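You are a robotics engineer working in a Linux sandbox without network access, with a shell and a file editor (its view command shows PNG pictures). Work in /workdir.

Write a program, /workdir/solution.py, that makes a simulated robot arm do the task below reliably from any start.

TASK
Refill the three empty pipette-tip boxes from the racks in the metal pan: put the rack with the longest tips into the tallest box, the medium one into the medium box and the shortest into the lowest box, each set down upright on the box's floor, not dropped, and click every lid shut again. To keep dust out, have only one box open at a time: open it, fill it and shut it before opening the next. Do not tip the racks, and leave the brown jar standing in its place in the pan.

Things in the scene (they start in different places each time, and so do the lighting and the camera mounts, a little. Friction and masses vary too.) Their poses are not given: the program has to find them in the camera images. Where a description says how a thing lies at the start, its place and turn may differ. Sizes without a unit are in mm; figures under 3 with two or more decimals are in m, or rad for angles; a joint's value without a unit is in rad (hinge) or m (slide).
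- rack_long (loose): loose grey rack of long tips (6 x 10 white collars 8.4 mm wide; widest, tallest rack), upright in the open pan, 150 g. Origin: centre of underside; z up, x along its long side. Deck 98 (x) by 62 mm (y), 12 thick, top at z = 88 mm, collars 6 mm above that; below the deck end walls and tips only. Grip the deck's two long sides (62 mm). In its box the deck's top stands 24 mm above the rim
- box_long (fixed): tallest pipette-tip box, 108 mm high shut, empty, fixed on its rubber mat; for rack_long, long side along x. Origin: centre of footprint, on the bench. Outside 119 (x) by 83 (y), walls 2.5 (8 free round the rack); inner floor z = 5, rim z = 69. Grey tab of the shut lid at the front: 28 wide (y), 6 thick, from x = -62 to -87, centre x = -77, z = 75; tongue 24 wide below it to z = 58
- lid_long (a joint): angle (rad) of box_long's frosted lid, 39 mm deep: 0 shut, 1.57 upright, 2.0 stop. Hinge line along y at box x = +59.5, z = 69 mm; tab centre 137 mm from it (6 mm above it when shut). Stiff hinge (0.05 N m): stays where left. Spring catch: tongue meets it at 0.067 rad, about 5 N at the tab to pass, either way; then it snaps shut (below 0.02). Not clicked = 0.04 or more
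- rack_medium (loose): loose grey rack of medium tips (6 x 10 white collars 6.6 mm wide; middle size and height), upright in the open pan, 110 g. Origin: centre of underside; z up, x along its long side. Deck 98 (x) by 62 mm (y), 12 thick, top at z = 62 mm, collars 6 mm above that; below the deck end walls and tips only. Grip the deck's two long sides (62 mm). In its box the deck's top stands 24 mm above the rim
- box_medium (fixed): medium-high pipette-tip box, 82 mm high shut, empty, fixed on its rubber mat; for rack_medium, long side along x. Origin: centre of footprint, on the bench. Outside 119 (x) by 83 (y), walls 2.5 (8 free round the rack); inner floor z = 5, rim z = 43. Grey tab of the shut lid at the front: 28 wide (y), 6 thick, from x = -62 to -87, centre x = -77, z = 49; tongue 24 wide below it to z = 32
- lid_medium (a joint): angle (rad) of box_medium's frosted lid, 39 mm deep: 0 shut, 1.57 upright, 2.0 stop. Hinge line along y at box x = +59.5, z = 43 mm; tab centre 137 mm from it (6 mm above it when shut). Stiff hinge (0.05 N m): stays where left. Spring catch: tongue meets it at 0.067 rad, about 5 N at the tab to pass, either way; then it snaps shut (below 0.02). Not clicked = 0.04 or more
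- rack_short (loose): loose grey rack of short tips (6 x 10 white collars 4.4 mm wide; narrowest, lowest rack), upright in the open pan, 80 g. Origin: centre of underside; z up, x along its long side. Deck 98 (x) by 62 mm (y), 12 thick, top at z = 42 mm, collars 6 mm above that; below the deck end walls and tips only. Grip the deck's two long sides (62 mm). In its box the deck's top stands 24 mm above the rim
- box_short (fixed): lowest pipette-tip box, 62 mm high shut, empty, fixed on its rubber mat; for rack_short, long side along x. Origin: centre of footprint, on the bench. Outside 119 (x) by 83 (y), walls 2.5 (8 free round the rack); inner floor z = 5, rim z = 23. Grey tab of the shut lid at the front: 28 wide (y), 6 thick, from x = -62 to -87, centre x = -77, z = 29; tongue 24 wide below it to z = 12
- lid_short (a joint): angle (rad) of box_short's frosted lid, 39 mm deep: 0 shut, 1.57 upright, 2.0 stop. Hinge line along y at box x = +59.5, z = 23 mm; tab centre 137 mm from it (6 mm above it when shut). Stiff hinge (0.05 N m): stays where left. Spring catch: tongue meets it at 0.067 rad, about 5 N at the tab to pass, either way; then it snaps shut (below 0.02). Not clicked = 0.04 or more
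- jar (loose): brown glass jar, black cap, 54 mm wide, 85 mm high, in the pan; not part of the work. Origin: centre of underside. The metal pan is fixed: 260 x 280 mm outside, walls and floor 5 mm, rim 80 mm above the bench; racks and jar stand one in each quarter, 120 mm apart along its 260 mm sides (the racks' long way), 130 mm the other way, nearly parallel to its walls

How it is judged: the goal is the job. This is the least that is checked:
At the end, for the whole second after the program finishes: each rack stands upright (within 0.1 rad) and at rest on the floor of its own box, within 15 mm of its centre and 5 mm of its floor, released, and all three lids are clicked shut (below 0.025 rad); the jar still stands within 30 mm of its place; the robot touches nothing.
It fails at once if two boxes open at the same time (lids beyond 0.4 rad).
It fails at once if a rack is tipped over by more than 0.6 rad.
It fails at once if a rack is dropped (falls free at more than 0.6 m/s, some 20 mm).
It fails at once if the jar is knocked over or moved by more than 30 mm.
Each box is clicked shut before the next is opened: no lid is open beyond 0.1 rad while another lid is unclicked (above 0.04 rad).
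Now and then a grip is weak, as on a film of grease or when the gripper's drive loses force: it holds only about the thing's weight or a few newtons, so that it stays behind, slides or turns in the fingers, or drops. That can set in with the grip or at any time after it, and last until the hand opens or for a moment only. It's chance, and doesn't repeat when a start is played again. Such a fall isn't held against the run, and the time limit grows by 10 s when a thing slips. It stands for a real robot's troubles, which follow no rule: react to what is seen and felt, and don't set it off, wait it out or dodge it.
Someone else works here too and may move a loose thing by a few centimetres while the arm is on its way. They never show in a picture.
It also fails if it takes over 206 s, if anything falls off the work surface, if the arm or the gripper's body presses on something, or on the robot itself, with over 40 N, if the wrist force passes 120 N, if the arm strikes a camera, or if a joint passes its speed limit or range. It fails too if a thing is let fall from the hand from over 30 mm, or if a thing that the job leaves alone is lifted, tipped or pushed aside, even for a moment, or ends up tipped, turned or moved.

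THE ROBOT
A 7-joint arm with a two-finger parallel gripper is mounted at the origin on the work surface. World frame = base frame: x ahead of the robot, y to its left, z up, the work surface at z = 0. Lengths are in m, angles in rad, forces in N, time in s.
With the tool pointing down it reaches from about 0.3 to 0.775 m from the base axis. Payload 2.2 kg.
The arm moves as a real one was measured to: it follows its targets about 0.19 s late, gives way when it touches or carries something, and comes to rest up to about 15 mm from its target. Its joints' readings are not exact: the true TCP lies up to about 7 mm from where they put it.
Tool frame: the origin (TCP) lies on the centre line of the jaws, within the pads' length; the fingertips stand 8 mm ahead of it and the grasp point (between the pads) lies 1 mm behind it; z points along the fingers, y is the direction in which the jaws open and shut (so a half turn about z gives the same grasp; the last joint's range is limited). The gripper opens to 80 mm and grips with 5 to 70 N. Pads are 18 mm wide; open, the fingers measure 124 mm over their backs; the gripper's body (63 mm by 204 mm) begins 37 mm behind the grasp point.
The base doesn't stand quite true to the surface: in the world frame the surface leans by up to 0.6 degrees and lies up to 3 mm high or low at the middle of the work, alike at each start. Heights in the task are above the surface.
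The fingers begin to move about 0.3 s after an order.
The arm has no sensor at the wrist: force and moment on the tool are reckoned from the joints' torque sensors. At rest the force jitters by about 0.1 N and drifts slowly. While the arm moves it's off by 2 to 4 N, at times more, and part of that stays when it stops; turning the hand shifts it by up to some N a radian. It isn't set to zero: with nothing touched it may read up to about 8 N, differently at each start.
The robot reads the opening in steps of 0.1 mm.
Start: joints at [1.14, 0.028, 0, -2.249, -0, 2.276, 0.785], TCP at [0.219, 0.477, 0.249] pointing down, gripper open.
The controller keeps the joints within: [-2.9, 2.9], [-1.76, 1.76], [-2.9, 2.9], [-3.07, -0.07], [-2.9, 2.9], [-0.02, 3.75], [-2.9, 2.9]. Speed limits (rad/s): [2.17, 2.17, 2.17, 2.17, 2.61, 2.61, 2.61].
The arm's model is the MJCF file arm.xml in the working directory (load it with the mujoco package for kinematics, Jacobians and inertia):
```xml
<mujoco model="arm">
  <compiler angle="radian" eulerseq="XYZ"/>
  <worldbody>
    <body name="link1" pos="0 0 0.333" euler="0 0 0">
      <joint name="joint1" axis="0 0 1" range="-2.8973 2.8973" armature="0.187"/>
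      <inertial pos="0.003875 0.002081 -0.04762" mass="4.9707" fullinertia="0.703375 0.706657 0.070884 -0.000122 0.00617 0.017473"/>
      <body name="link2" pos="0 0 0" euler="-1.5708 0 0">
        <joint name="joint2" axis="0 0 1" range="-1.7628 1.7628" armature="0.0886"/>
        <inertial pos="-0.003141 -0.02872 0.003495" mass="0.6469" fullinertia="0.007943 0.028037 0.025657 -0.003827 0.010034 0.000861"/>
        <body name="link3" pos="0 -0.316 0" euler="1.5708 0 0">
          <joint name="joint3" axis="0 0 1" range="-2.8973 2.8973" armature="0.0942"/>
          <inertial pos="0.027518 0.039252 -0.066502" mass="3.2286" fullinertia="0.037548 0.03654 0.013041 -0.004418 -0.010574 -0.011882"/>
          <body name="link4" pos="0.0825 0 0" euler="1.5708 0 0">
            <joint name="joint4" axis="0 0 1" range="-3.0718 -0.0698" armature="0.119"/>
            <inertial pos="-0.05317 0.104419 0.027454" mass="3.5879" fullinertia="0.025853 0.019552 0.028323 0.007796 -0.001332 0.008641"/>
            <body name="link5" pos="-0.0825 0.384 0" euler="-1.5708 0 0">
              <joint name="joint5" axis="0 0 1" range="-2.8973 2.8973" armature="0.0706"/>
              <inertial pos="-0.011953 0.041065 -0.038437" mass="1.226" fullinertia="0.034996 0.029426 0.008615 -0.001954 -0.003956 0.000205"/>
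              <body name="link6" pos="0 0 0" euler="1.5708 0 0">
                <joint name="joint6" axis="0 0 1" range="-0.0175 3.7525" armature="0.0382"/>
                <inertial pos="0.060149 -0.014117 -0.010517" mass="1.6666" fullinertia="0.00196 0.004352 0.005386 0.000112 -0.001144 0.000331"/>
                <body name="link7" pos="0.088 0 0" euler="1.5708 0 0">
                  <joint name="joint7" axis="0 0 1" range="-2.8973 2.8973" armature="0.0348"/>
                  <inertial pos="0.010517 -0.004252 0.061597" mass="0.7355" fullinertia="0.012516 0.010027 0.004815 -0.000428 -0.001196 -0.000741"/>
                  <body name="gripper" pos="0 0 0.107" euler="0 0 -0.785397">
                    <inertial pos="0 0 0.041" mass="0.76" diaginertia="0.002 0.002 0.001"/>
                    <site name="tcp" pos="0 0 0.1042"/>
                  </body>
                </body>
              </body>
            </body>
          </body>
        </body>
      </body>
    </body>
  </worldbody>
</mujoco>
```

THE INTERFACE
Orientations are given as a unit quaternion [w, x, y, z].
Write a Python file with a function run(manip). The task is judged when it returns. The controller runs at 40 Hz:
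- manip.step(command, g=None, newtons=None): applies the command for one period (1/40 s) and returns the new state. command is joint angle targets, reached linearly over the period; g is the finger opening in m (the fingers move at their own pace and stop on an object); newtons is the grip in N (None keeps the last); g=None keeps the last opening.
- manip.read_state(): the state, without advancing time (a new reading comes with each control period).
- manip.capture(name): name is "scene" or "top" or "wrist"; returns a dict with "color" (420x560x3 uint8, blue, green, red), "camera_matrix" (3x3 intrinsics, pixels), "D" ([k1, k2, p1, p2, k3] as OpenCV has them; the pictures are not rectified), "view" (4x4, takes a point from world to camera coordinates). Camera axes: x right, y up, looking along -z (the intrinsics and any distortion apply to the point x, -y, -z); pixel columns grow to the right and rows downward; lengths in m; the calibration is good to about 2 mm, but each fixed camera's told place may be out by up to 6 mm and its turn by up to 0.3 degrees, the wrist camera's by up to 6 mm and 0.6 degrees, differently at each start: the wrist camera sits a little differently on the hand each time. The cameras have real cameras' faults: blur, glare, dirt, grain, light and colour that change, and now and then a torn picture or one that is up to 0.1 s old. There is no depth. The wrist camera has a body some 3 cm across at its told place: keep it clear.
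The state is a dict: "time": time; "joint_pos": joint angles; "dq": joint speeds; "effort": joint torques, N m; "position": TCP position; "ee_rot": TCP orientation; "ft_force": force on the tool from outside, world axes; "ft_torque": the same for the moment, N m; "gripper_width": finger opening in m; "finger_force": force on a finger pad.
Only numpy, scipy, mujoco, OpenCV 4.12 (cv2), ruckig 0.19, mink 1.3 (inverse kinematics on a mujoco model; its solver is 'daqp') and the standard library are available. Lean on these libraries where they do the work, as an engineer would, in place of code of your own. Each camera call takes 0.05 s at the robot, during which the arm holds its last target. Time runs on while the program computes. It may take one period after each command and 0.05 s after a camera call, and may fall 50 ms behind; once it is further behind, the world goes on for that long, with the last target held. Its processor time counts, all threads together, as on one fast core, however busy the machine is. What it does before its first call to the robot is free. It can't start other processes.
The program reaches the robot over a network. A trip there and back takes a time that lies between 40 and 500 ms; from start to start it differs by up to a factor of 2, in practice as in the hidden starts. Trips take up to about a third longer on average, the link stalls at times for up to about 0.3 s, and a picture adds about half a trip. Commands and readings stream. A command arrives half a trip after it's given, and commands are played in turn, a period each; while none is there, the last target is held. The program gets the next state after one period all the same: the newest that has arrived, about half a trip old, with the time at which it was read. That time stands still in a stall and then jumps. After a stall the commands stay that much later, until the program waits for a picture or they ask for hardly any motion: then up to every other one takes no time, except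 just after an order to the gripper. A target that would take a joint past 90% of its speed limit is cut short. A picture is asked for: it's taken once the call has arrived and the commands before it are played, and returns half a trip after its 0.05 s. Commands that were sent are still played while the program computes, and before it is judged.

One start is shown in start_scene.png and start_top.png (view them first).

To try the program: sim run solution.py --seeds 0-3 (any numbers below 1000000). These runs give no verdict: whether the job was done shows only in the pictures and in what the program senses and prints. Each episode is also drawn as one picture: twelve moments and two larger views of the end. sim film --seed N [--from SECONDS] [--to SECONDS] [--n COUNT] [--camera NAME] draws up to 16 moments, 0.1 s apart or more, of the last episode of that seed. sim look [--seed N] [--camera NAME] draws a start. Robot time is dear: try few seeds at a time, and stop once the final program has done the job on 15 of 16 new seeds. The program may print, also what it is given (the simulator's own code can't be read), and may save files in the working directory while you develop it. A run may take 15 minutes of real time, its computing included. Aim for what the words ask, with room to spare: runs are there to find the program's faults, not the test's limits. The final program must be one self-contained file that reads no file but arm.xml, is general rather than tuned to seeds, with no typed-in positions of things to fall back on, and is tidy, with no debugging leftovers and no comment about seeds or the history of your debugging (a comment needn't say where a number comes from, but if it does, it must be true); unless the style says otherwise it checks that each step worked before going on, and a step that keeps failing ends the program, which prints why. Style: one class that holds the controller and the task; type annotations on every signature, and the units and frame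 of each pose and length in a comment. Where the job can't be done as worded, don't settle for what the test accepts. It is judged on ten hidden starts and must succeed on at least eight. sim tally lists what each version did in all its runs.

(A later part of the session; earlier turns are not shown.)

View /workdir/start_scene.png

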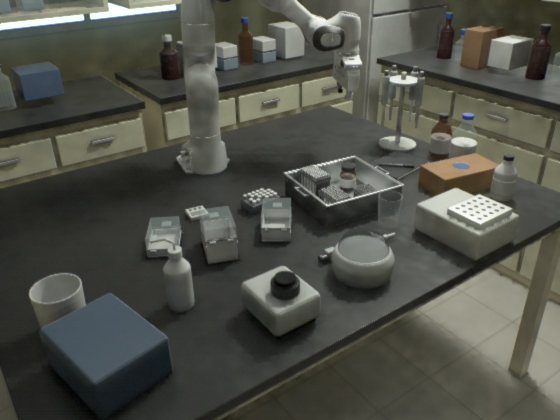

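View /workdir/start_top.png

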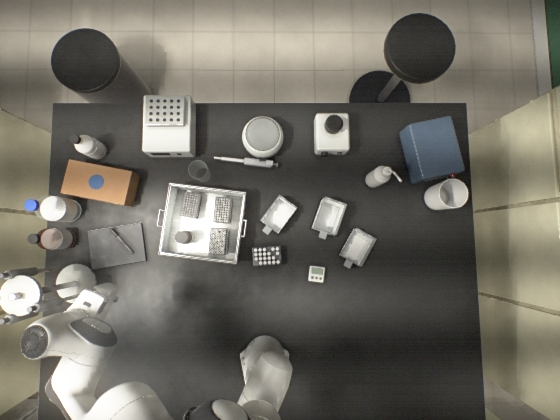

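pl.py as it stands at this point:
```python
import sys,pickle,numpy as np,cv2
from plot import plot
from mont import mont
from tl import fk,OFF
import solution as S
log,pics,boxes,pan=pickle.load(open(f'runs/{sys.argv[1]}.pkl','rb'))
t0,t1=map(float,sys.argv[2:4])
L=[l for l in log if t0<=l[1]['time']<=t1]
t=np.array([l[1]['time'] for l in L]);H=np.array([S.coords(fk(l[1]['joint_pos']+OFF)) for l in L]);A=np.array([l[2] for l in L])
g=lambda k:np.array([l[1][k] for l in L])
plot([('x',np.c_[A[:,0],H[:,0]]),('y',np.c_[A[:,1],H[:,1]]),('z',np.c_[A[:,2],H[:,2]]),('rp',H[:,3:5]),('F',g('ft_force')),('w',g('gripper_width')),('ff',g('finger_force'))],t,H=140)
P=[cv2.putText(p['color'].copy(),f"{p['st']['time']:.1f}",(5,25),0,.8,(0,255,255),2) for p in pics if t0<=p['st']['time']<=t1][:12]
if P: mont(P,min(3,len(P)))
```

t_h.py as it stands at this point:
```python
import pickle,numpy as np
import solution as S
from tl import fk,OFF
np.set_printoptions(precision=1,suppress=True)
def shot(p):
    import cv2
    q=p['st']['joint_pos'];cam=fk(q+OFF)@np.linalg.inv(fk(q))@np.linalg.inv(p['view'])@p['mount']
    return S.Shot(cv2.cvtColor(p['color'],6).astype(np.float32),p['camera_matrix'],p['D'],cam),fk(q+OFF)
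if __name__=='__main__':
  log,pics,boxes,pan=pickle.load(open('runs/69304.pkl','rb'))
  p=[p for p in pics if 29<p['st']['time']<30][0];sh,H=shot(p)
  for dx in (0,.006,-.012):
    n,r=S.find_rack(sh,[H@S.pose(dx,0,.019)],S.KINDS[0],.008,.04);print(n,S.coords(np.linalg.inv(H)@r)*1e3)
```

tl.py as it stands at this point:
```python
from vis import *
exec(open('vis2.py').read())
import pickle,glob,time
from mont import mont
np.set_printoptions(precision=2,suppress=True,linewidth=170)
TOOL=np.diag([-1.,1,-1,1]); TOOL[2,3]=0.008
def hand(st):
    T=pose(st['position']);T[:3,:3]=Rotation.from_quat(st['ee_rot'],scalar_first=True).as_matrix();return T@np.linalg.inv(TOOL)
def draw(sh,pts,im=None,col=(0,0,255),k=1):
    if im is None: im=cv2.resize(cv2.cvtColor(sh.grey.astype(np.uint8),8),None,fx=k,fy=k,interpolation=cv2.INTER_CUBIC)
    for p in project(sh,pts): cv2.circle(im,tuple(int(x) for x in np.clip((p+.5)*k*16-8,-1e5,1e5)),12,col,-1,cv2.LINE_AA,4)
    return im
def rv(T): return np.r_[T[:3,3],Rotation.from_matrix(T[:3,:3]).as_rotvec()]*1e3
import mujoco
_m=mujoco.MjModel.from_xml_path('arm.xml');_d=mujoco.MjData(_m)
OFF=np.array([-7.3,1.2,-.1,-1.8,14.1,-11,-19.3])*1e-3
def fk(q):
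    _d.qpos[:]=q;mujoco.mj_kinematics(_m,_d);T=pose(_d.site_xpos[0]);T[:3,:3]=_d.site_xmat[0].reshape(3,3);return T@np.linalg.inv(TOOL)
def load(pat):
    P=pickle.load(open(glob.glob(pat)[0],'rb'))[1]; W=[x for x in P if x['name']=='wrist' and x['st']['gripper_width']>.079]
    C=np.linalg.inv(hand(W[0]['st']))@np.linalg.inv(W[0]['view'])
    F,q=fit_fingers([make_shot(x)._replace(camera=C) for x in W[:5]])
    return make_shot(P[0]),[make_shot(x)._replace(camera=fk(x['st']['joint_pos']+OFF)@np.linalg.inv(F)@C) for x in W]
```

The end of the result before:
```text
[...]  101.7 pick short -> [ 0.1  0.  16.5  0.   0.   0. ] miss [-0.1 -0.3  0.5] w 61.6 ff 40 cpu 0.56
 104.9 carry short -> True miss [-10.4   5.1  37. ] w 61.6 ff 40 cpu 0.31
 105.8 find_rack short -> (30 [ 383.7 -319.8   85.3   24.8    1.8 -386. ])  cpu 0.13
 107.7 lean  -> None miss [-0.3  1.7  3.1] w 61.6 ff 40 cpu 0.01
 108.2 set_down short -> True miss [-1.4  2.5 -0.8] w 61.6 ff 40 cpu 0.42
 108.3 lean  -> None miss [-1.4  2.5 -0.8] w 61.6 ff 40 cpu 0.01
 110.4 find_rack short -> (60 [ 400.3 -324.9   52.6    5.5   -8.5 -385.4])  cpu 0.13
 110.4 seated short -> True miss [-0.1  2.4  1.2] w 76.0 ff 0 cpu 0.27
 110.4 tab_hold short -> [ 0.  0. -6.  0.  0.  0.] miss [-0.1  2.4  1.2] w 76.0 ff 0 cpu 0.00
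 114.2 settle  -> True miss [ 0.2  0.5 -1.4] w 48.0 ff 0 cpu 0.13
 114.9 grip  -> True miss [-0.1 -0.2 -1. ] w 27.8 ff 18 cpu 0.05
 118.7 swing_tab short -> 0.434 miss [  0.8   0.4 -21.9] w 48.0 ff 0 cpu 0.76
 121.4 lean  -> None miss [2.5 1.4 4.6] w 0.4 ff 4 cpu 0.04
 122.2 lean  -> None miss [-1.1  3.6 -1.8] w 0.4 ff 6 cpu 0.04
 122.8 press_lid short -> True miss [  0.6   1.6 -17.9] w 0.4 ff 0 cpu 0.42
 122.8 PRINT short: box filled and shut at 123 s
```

```bash
cd /workdir; python pl.py 47463 42 51; cp p.png p1.png; python pl.py 69304 28 48; cp p.png p2.png; cat > t_h2.py <<'E'
from t_h import *
from tl import draw,mont
import cv2
log,pics,boxes,pan=pickle.load(open('runs/69304.pkl','rb'));ims=[]
for t,k in ((29.6,0),(67.3,1),(105.8,2)):
    p=min(pics,key=lambda p:abs(p['st']['time']-t));sh,H=shot(p);g=H@S.pose(0,0,.019 if k<2 else .0165)
    n,r=S.find_rack(sh,[g],S.KINDS[k],.008,.04);print(n,S.coords(np.linalg.inv(H)@r)*1e3)
    ims.append(draw(sh,S.apply(r,S.COLLARS)))
    m=S.collar_map(sh,g,S.KINDS[k],(.07,.07),.001);ims.append(cv2.cvtColor(cv2.resize(np.uint8(m*127+127),(560,420)),8))
log,pics,boxes,pan=pickle.load(open('runs/47463.pkl','rb'))
for t in (3.5,22.3):
    p=min(pics,key=lambda p:abs(p['st']['time']-t));p['mount']=pics[-1]['mount'];sh,H=shot(p);ims.append(draw(sh,S.apply(S.find_jar(sh,pan),S.circle(.0233,.09,30))))
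mont(ims,4)
E
python t_h2.py; python -c "
import cv2,numpy as np
cv2.imwrite('p.png',np.vstack([cv2.imread('p1.png')[280:700],cv2.imread('p2.png')[:700]]))"
```

View /workdir/p.png

View /workdir/m.png

```text
30 [-9.7 -0.1 18.7 -2.9  1.4  0.3]
30 [-9.4  0.  19.2 -1.7 -0.1  1.3]
30 [-9.2 -0.2 16.  26.1  1.8 -0.5]
```

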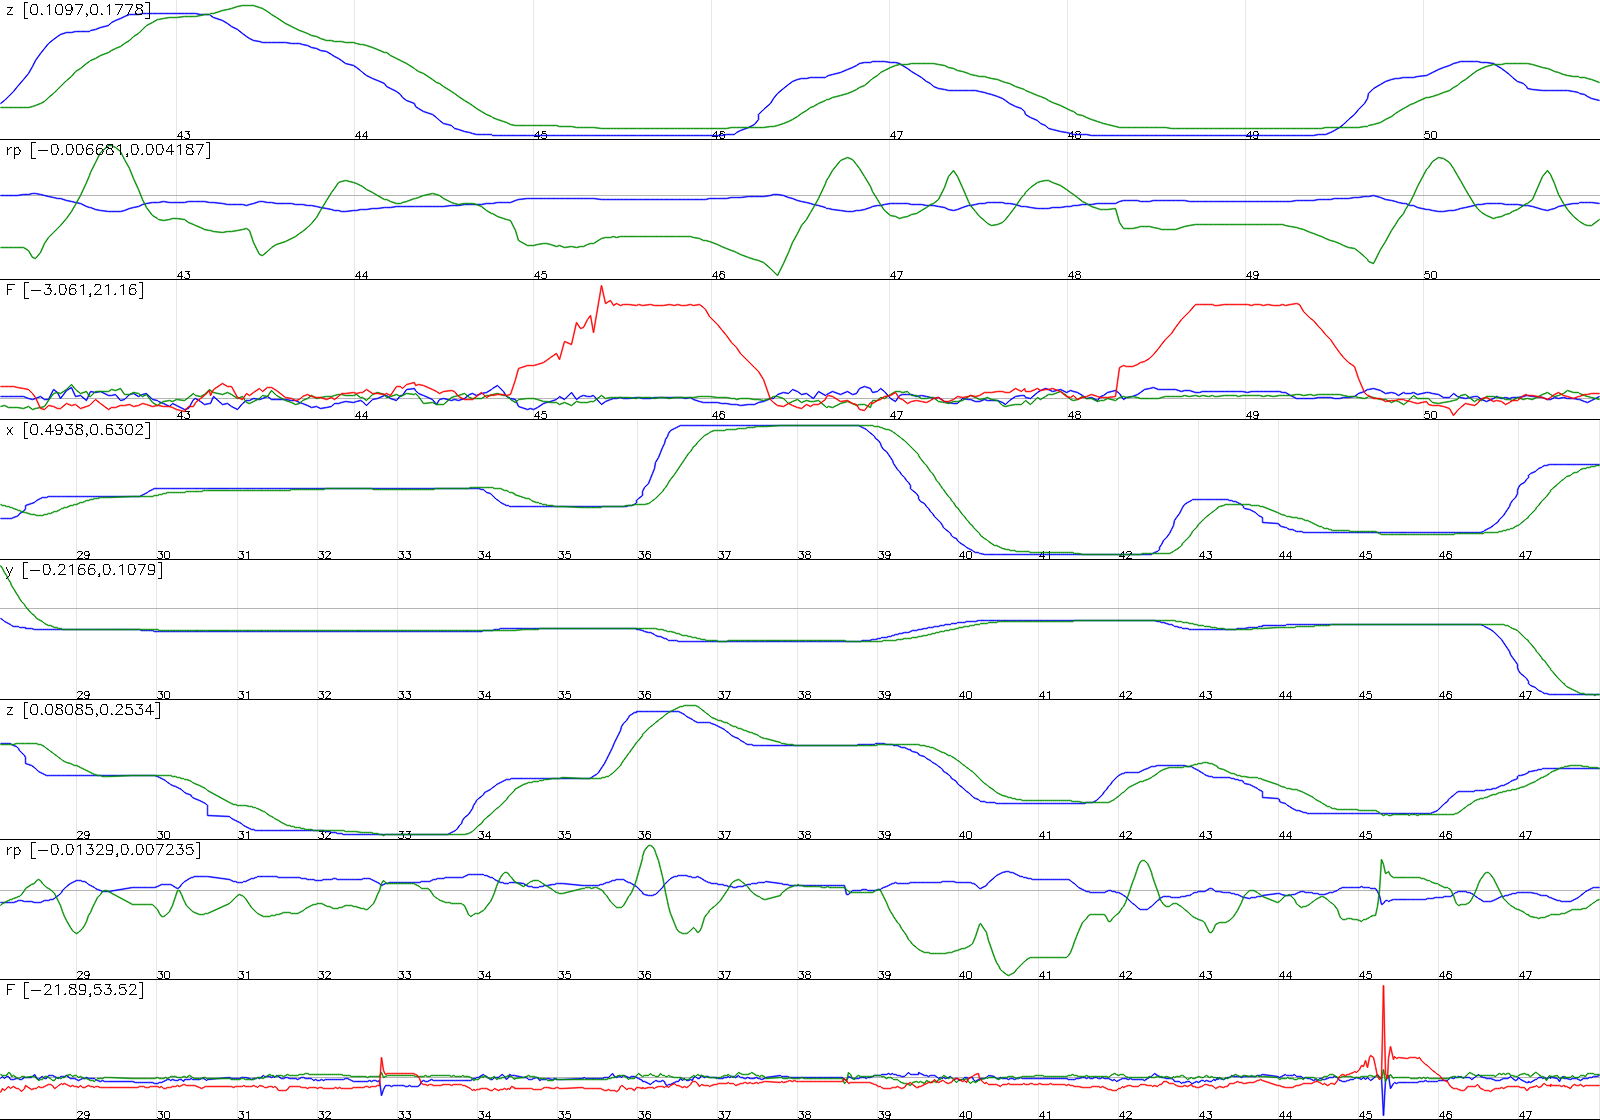

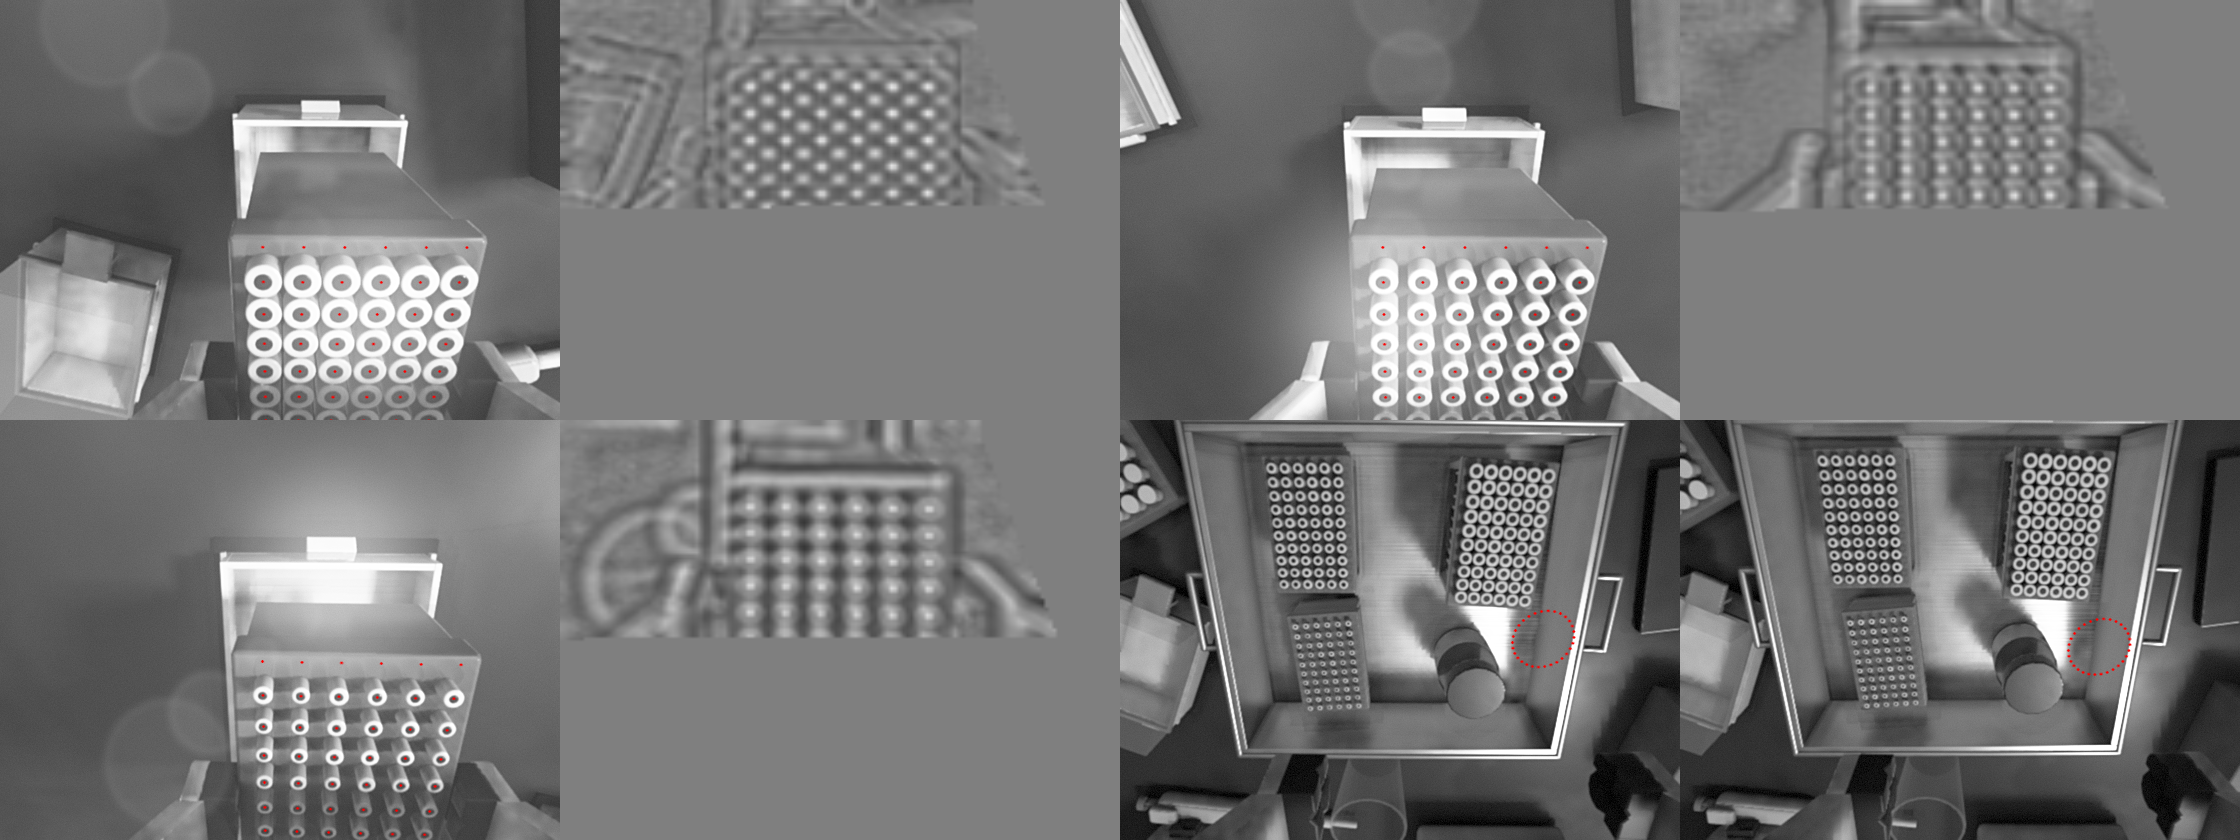

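```bash
cd /workdir; grep fit_box runs/47463.txt; sim film --seed 3 --from 44 --to 47 --n 6 --camera wrist
```

```text
   9.2 fit_box long -> (0.067 [ 537.2    3.1  -23.6    0.     0.  -439. ])  cpu 0.20
   9.2 fit_box medium -> (0.853 [ 537.3    3.1    2.2    0.     0.  -438.9])  cpu 0.16
   9.2 fit_box short -> (0.606 [ 539.4    6.4    4.7    0.     0.  -438.4])  cpu 0.17
   9.2 fit_box long -> (0.799 [ 568.6 -207.9    1.6    0.     0.  -479.7])  cpu 0.17
   9.2 fit_box medium -> (0.565 [ 570.6 -207.2   -6.6    0.     0.  -480.6])  cpu 0.18
   9.2 fit_box short -> (0.675 [ 567.5 -210.1    7.2    0.     0.  -481.9])  cpu 0.16
   9.2 fit_box long -> (0.154 [ 397.5 -444.7  -13.3    0.     0.  -359.2])  cpu 0.18
   9.2 fit_box medium -> (0.331 [ 396.6 -439.3  -19.1    0.     0.  -362.6])  cpu 0.18
   9.2 fit_box short -> (0.769 [ 396.7 -439.4    0.8    0.     0.  -362.5])  cpu 0.14
  12.1 fit_box long -> (0.804 [ 568.5 -207.8    1.7    0.     0.  -479.2])  cpu 0.12
picture: /workdir/pics/part_0_3.png
```

View /workdir/pics/part_0_3.png

```bash
cd /workdir; python - <<'E'
import pickle,numpy as np,solution as S
from tl import fk,OFF
np.set_printoptions(precision=1,suppress=True,linewidth=150)
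for tag,a,b in (('47463',44.4,45.8),('69304',44.5,45.7)):
    log=pickle.load(open(f'runs/{tag}.pkl','rb'))[0]
    for l in log:
        if a<l[1]['time']<b: print(f"{l[1]['time']:.2f}",fk(l[1]['joint_pos']+OFF)[:3,3]*1e3,l[2][:3]*1e3,round(l[3]),l[1]['ft_force'])
E
```

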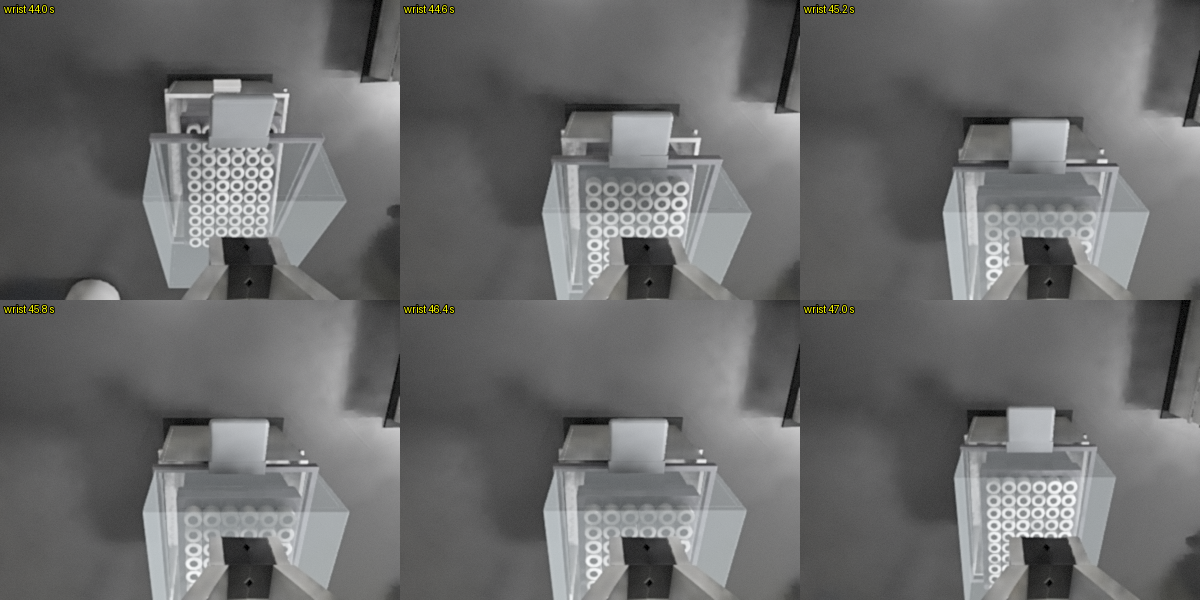

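```text
44.43 [ 547.9 -197.7  138.9] [ 537.3 -191.5  120.2] 0 [-0.1 -0.8  1.6]
44.46 [ 546.9 -197.1  137.5] [ 536.6 -191.2  118.6] 0 [-1.2 -1.1  1.3]
44.48 [ 546.3 -196.8  136.5] [ 535.9 -190.8  117.1] 0 [-0.2 -1.2  1. ]
44.50 [ 545.3 -196.3  135. ] [ 535.4 -190.5  115.7] 0 [-0.1 -1.1  1.4]
44.54 [ 543.9 -195.5  132.5] [ 534.8 -190.2  114.4] 0 [-0.5  0.3  1.4]
44.56 [ 543.3 -195.2  131.5] [ 534.4 -190.   113.3] 0 [-0.3  0.5  1.3]
44.58 [ 542.4 -194.8  129.9] [ 534.  -189.8  112.3] 0 [-0.3  0.6  0.3]
44.62 [ 541.3 -194.2  127.8] [ 533.7 -189.7  111.5] 0 [ 0.1  1.  -0.1]
44.64 [ 540.4 -193.8  126.2] [ 533.5 -189.5  110.9] 0 [ 0.7  0.2 -0.2]
44.66 [ 539.9 -193.5  125.2] [ 533.3 -189.4  110.4] 0 [ 0.9  0.1 -0.1]
44.68 [ 539.2 -193.1  123.6] [ 533.2 -189.4  110. ] 0 [ 0.6 -0.   0.4]
44.71 [ 538.5 -192.7  122.2] [ 533.1 -189.4  109.8] 0 [ 0.9 -0.1  1. ]
44.74 [ 537.6 -192.3  120.4] [ 533.1 -189.3  109.7] 0 [1.2 0.6 0.1]
44.77 [ 537.1 -192.   119.2] [ 533.1 -189.3  109.7] 0 [1.6 0.6 0.8]
44.77 [ 536.9 -191.9  118.9] [ 533.1 -189.3  109.7] 0 [1.9 0.8 0.7]
44.80 [ 536.4 -191.6  117.8] [ 533.1 -189.3  109.7] 1 [2.3 1.  0.7]
44.83 [ 535.8 -191.3  116.6] [ 533.1 -189.3  109.7] 2 [1.3 0.5 0.8]
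44.85 [ 535.5 -191.1  116.1] [ 533.1 -189.3  109.7] 3 [0.3 0.6 0.7]
44.88 [ 535.1 -190.9  115.4] [ 533.1 -189.3  109.7] 4 [ 0.  -0.2  0.7]
44.90 [ 534.9 -190.8  114.8] [ 533.1 -189.3  109.7] 5 [-0.2 -0.7  3.6]
44.92 [ 534.9 -190.8  114.7] [ 533.1 -189.3  109.7] 6 [-1.5 -0.1  5.6]
44.97 [ 534.9 -190.7  114.6] [ 533.1 -189.3  109.7] 7 [-1.9  0.1  6.2]
44.98 [ 534.9 -190.7  114.6] [ 533.1 -189.3  109.7] 7 [-1.8 -0.   6.1]
45.00 [ 534.9 -190.7  114.6] [ 533.1 -189.3  109.7] 8 [-2.   0.1  6.1]
45.02 [ 534.9 -190.7  114.6] [ 533.1 -189.3  109.7] 9 [-1.6 -0.1  6.4]
45.06 [ 534.8 -190.7  114.6] [ 533.1 -189.3  109.7] 10 [-0.9 -0.5  6.8]
45.08 [ 534.8 -190.7  114.5] [ 533.1 -189.3  109.7] 11 [-0.7 -0.5  7.1]
45.10 [ 534.8 -190.7  114.5] [ 533.1 -189.3  109.7] 12 [-0.6 -0.8  7.6]
45.13 [ 534.7 -190.7  114.4] [ 533.1 -189.3  109.7] 13 [-0.2 -0.6  8.4]
45.15 [ 534.7 -190.7  114.3] [ 533.1 -189.3  109.7] 14 [ 0.4 -1.1  7.3]
45.17 [ 534.6 -190.6  114.2] [ 533.1 -189.3  109.7] 14 [-0.1 -0.7 10.6]
45.22 [ 534.5 -190.6  113.9] [ 533.1 -189.3  109.7] 14 [ 1.2 -1.3 10.1]
45.24 [ 534.4 -190.6  113.7] [ 533.1 -189.3  109.7] 14 [-0.1 -0.5 14.1]
45.27 [ 534.4 -190.5  113.7] [ 533.1 -189.3  109.7] 14 [ 0.3 -0.8 13.1]
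45.28 [ 534.4 -190.5  113.7] [ 533.1 -189.3  109.7] 14 [ 0.5 -0.7 13.3]
45.31 [ 534.3 -190.5  113.6] [ 533.1 -189.3  109.7] 14 [ 0.4 -0.7 14.8]
45.33 [ 534.3 -190.5  113.6] [ 533.1 -189.3  109.7] 14 [ 0.3 -0.6 15.4]
45.34 [ 534.3 -190.5  113.5] [ 533.1 -189.3  109.7] 14 [ 0.6 -0.5 12.3]
45.38 [ 534.2 -190.4  113.1] [ 533.1 -189.3  109.7] 14 [-1.   0.6 21.2]
45.41 [ 534.1 -190.4  113. ] [ 533.1 -189.3  109.7] 14 [-0.6  0.1 17.8]
45.43 [ 534.1 -190.4  113. ] [ 533.1 -189.3  109.7] 14 [-0.3  0.3 18.3]
45.45 [ 534.1 -190.4  113. ] [ 533.1 -189.3  109.7] 14 [ 0.   0.2 17.4]
45.47 [ 534.1 -190.4  113. ] [ 533.1 -189.3  109.7] 14 [ 0.1  0.1 17.8]
45.49 [ 534.1 -190.4  113. ] [ 533.1 -189.3  109.7] 14 [ 0.2  0.2 17.4]
45.51 [ 534.1 -190.4  113. ] [ 533.1 -189.3  109.7] 14 [ 0.1  0.2 17.6]
45.53 [ 534.1 -190.4  113. ] [ 533.1 -189.3  109.7] 14 [ 0.1  0.3 17.4]
45.58 [ 534.1 -190.4  113. ] [ 533.1 -189.3  109.7] 14 [ 0.2  0.1 17.3]
45.59 [ 534.1 -190.4  113. ] [ 533.1 -189.3  109.7] 14 [ 0.1  0.3 17.5]
45.62 [ 534.1 -190.4  113. ] [ 533.1 -189.3  109.7] 14 [ 0.1  0.2 17.4]
45.66 [ 534.1 -190.4  113. ] [ 533.1 -189.3  109.7] 14 [ 0.1  0.2 17.5]
45.68 [ 534.1 -190.4  113. ] [ 533.1 -189.3  109.7] 13 [ 0.2  0.1 17.4]
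45.71 [ 534.1 -190.4  113. ] [ 533.1 -189.3  109.7] 12 [ 0.2  0.2 17.4]
45.73 [ 534.1 -190.4  113. ] [ 533.1 -189.3  109.7] 11 [ 0.1  0.1 17.4]
45.77 [ 534.1 -190.4  113. ] [ 533.1 -189.3  109.7] 10 [ 0.1  0.1 17.4]
45.79 [ 534.1 -190.4  113. ] [ 533.1 -189.3  109.7] 9 [ 0.2  0.2 17.4]
44.51 [524.2 -43.3 125.2] [517.1 -39.7 109.3] 1 [-0.8 -2.1 -2.9]
44.53 [523.4 -43.  123.6] [517.1 -39.7 109.3] 2 [-0.6 -1.7 -3.5]
44.55 [522.8 -42.8 122.5] [517.1 -39.7 109.3] 3 [-1.3 -0.2 -4.4]
44.58 [522.1 -42.5 121. ] [517.1 -39.7 109.3] 4 [-1.3  0.3 -3.7]
44.61 [521.3 -42.2 119.3] [517.1 -39.7 109.3] 5 [-0.6  0.5 -4.6]
44.63 [520.7 -42.  118.1] [517.1 -39.7 109.3] 6 [ 0.1  1.6 -4.3]
44.65 [520.4 -41.8 117.4] [517.1 -39.7 109.3] 7 [-0.2  1.8 -3.8]
44.67 [519.9 -41.6 116.4] [517.1 -39.7 109.3] 7 [-0.2  1.7 -3.9]
44.70 [519.5 -41.5 115.6] [517.1 -39.7 109.3] 8 [ 0.6  1.2 -4.2]
44.73 [519.1 -41.3 114.7] [517.1 -39.7 109.3] 9 [ 0.1  0.1 -1.9]
44.76 [519.1 -41.2 114.4] [517.1 -39.7 109.3] 10 [-1.7  0.1  0.5]
44.77 [519.1 -41.2 114.3] [517.1 -39.7 109.3] 11 [-1.7  0.   0.9]
44.80 [519.1 -41.2 114.3] [517.1 -39.7 109.3] 12 [-2.3  0.4  1.6]
44.83 [519.1 -41.2 114.3] [517.1 -39.7 109.3] 13 [-2.3  0.4  1.1]
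44.86 [519.1 -41.2 114.3] [517.1 -39.7 109.3] 14 [-2.   0.4  1.4]
44.88 [519.  -41.2 114.3] [517.1 -39.7 109.3] 14 [-1.7  0.3  1.6]
44.90 [519.  -41.2 114.2] [517.1 -39.7 109.3] 14 [-1.4  0.2  2. ]
44.93 [518.9 -41.2 114.2] [517.1 -39.7 109.3] 14 [-1.1 -0.1  2.7]
44.95 [518.9 -41.2 114.2] [517.1 -39.7 109.3] 14 [-0.7 -0.1  3.3]
44.98 [518.8 -41.2 114.1] [517.1 -39.7 109.3] 14 [-0.3 -0.   2.9]
45.01 [518.8 -41.2 113.9] [517.1 -39.7 109.3] 14 [-0.5 -0.1  4.7]
45.03 [518.7 -41.1 113.7] [517.1 -39.7 109.3] 14 [-1.2  0.3  6.6]
45.06 [518.6 -41.1 113.5] [517.1 -39.7 109.3] 14 [0.1 0.3 6.4]
45.08 [518.6 -41.1 113.3] [517.1 -39.7 109.3] 14 [-1.2  0.4  9.9]
45.11 [518.5 -41.1 113.2] [517.1 -39.7 109.3] 14 [0.1 0.5 5.4]
45.13 [518.4 -41.  112.9] [517.1 -39.7 109.3] 14 [-1.1  1.3 11.3]
45.15 [518.3 -41.  112.8] [517.1 -39.7 109.3] 14 [-2.   0.8 12.8]
45.18 [518.3 -41.  112.8] [517.1 -39.7 109.3] 14 [-0.6  0.4 11.4]
45.21 [518.2 -41.  112.7] [517.1 -39.7 109.3] 14 [0.4 0.6 6.3]
45.23 [517.7 -40.9 111.9] [517.1 -39.7 109.3] 14 [1.9 1.3 0.3]
45.26 [516.9 -40.8 110.3] [517.1 -39.7 109.3] 14 [-0.   0.3 -1.2]
45.28 [515.3 -40.6 107.7] [517.1 -39.7 109.3] 14 [ 0.1 -1.1 -0.1]
45.31 [515.4 -40.5 106.5] [517.1 -39.7 109.3] 14 [-21.9   4.3  53.5]
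45.33 [515.5 -40.2 107.7] [517.1 -39.7 109.3] 14 [-1.9 -2.5  2.4]
45.36 [515.1 -40.1 107.8] [517.1 -39.7 109.3] 14 [-0.3  0.7 -0.9]
45.38 [514.9 -40.1 107.4] [517.1 -39.7 109.3] 14 [ 0.8 -0.1 10.7]
45.40 [515.  -40.  107.2] [517.1 -39.7 109.3] 14 [-6.7  1.3 18.1]
45.43 [515.1 -40.  107.4] [517.1 -39.7 109.3] 14 [-3.8 -0.4 10.3]
45.45 [515.1 -40.  107.4] [517.1 -39.7 109.3] 13 [-3.1 -0.4 12. ]
45.48 [515.  -40.  107.4] [517.1 -39.7 109.3] 12 [-3.5 -0.2 10.7]
45.49 [515.  -40.  107.4] [517.1 -39.7 109.3] 11 [-3.1 -0.3 11.6]
45.49 [515.  -40.  107.4] [517.1 -39.7 109.3] 10 [-3.1 -0.3 11.6]
45.49 [515.  -40.  107.4] [517.1 -39.7 109.3] 9 [-3.1 -0.3 11.6]
45.49 [515.  -40.  107.4] [517.1 -39.7 109.3] 8 [-3.1 -0.3 11.6]
45.61 [515.  -40.  107.4] [517.1 -39.7 109.3] 7 [-2.9 -0.4 11. ]
45.63 [515.  -40.  107.4] [517.1 -39.7 109.3] 7 [-3.  -0.4 11.6]
45.64 [515.  -40.  107.4] [517.1 -39.7 109.3] 6 [-2.9 -0.5 11.3]
45.67 [515.  -40.  107.4] [517.1 -39.7 109.3] 5 [-2.9 -0.6 11.3]
```

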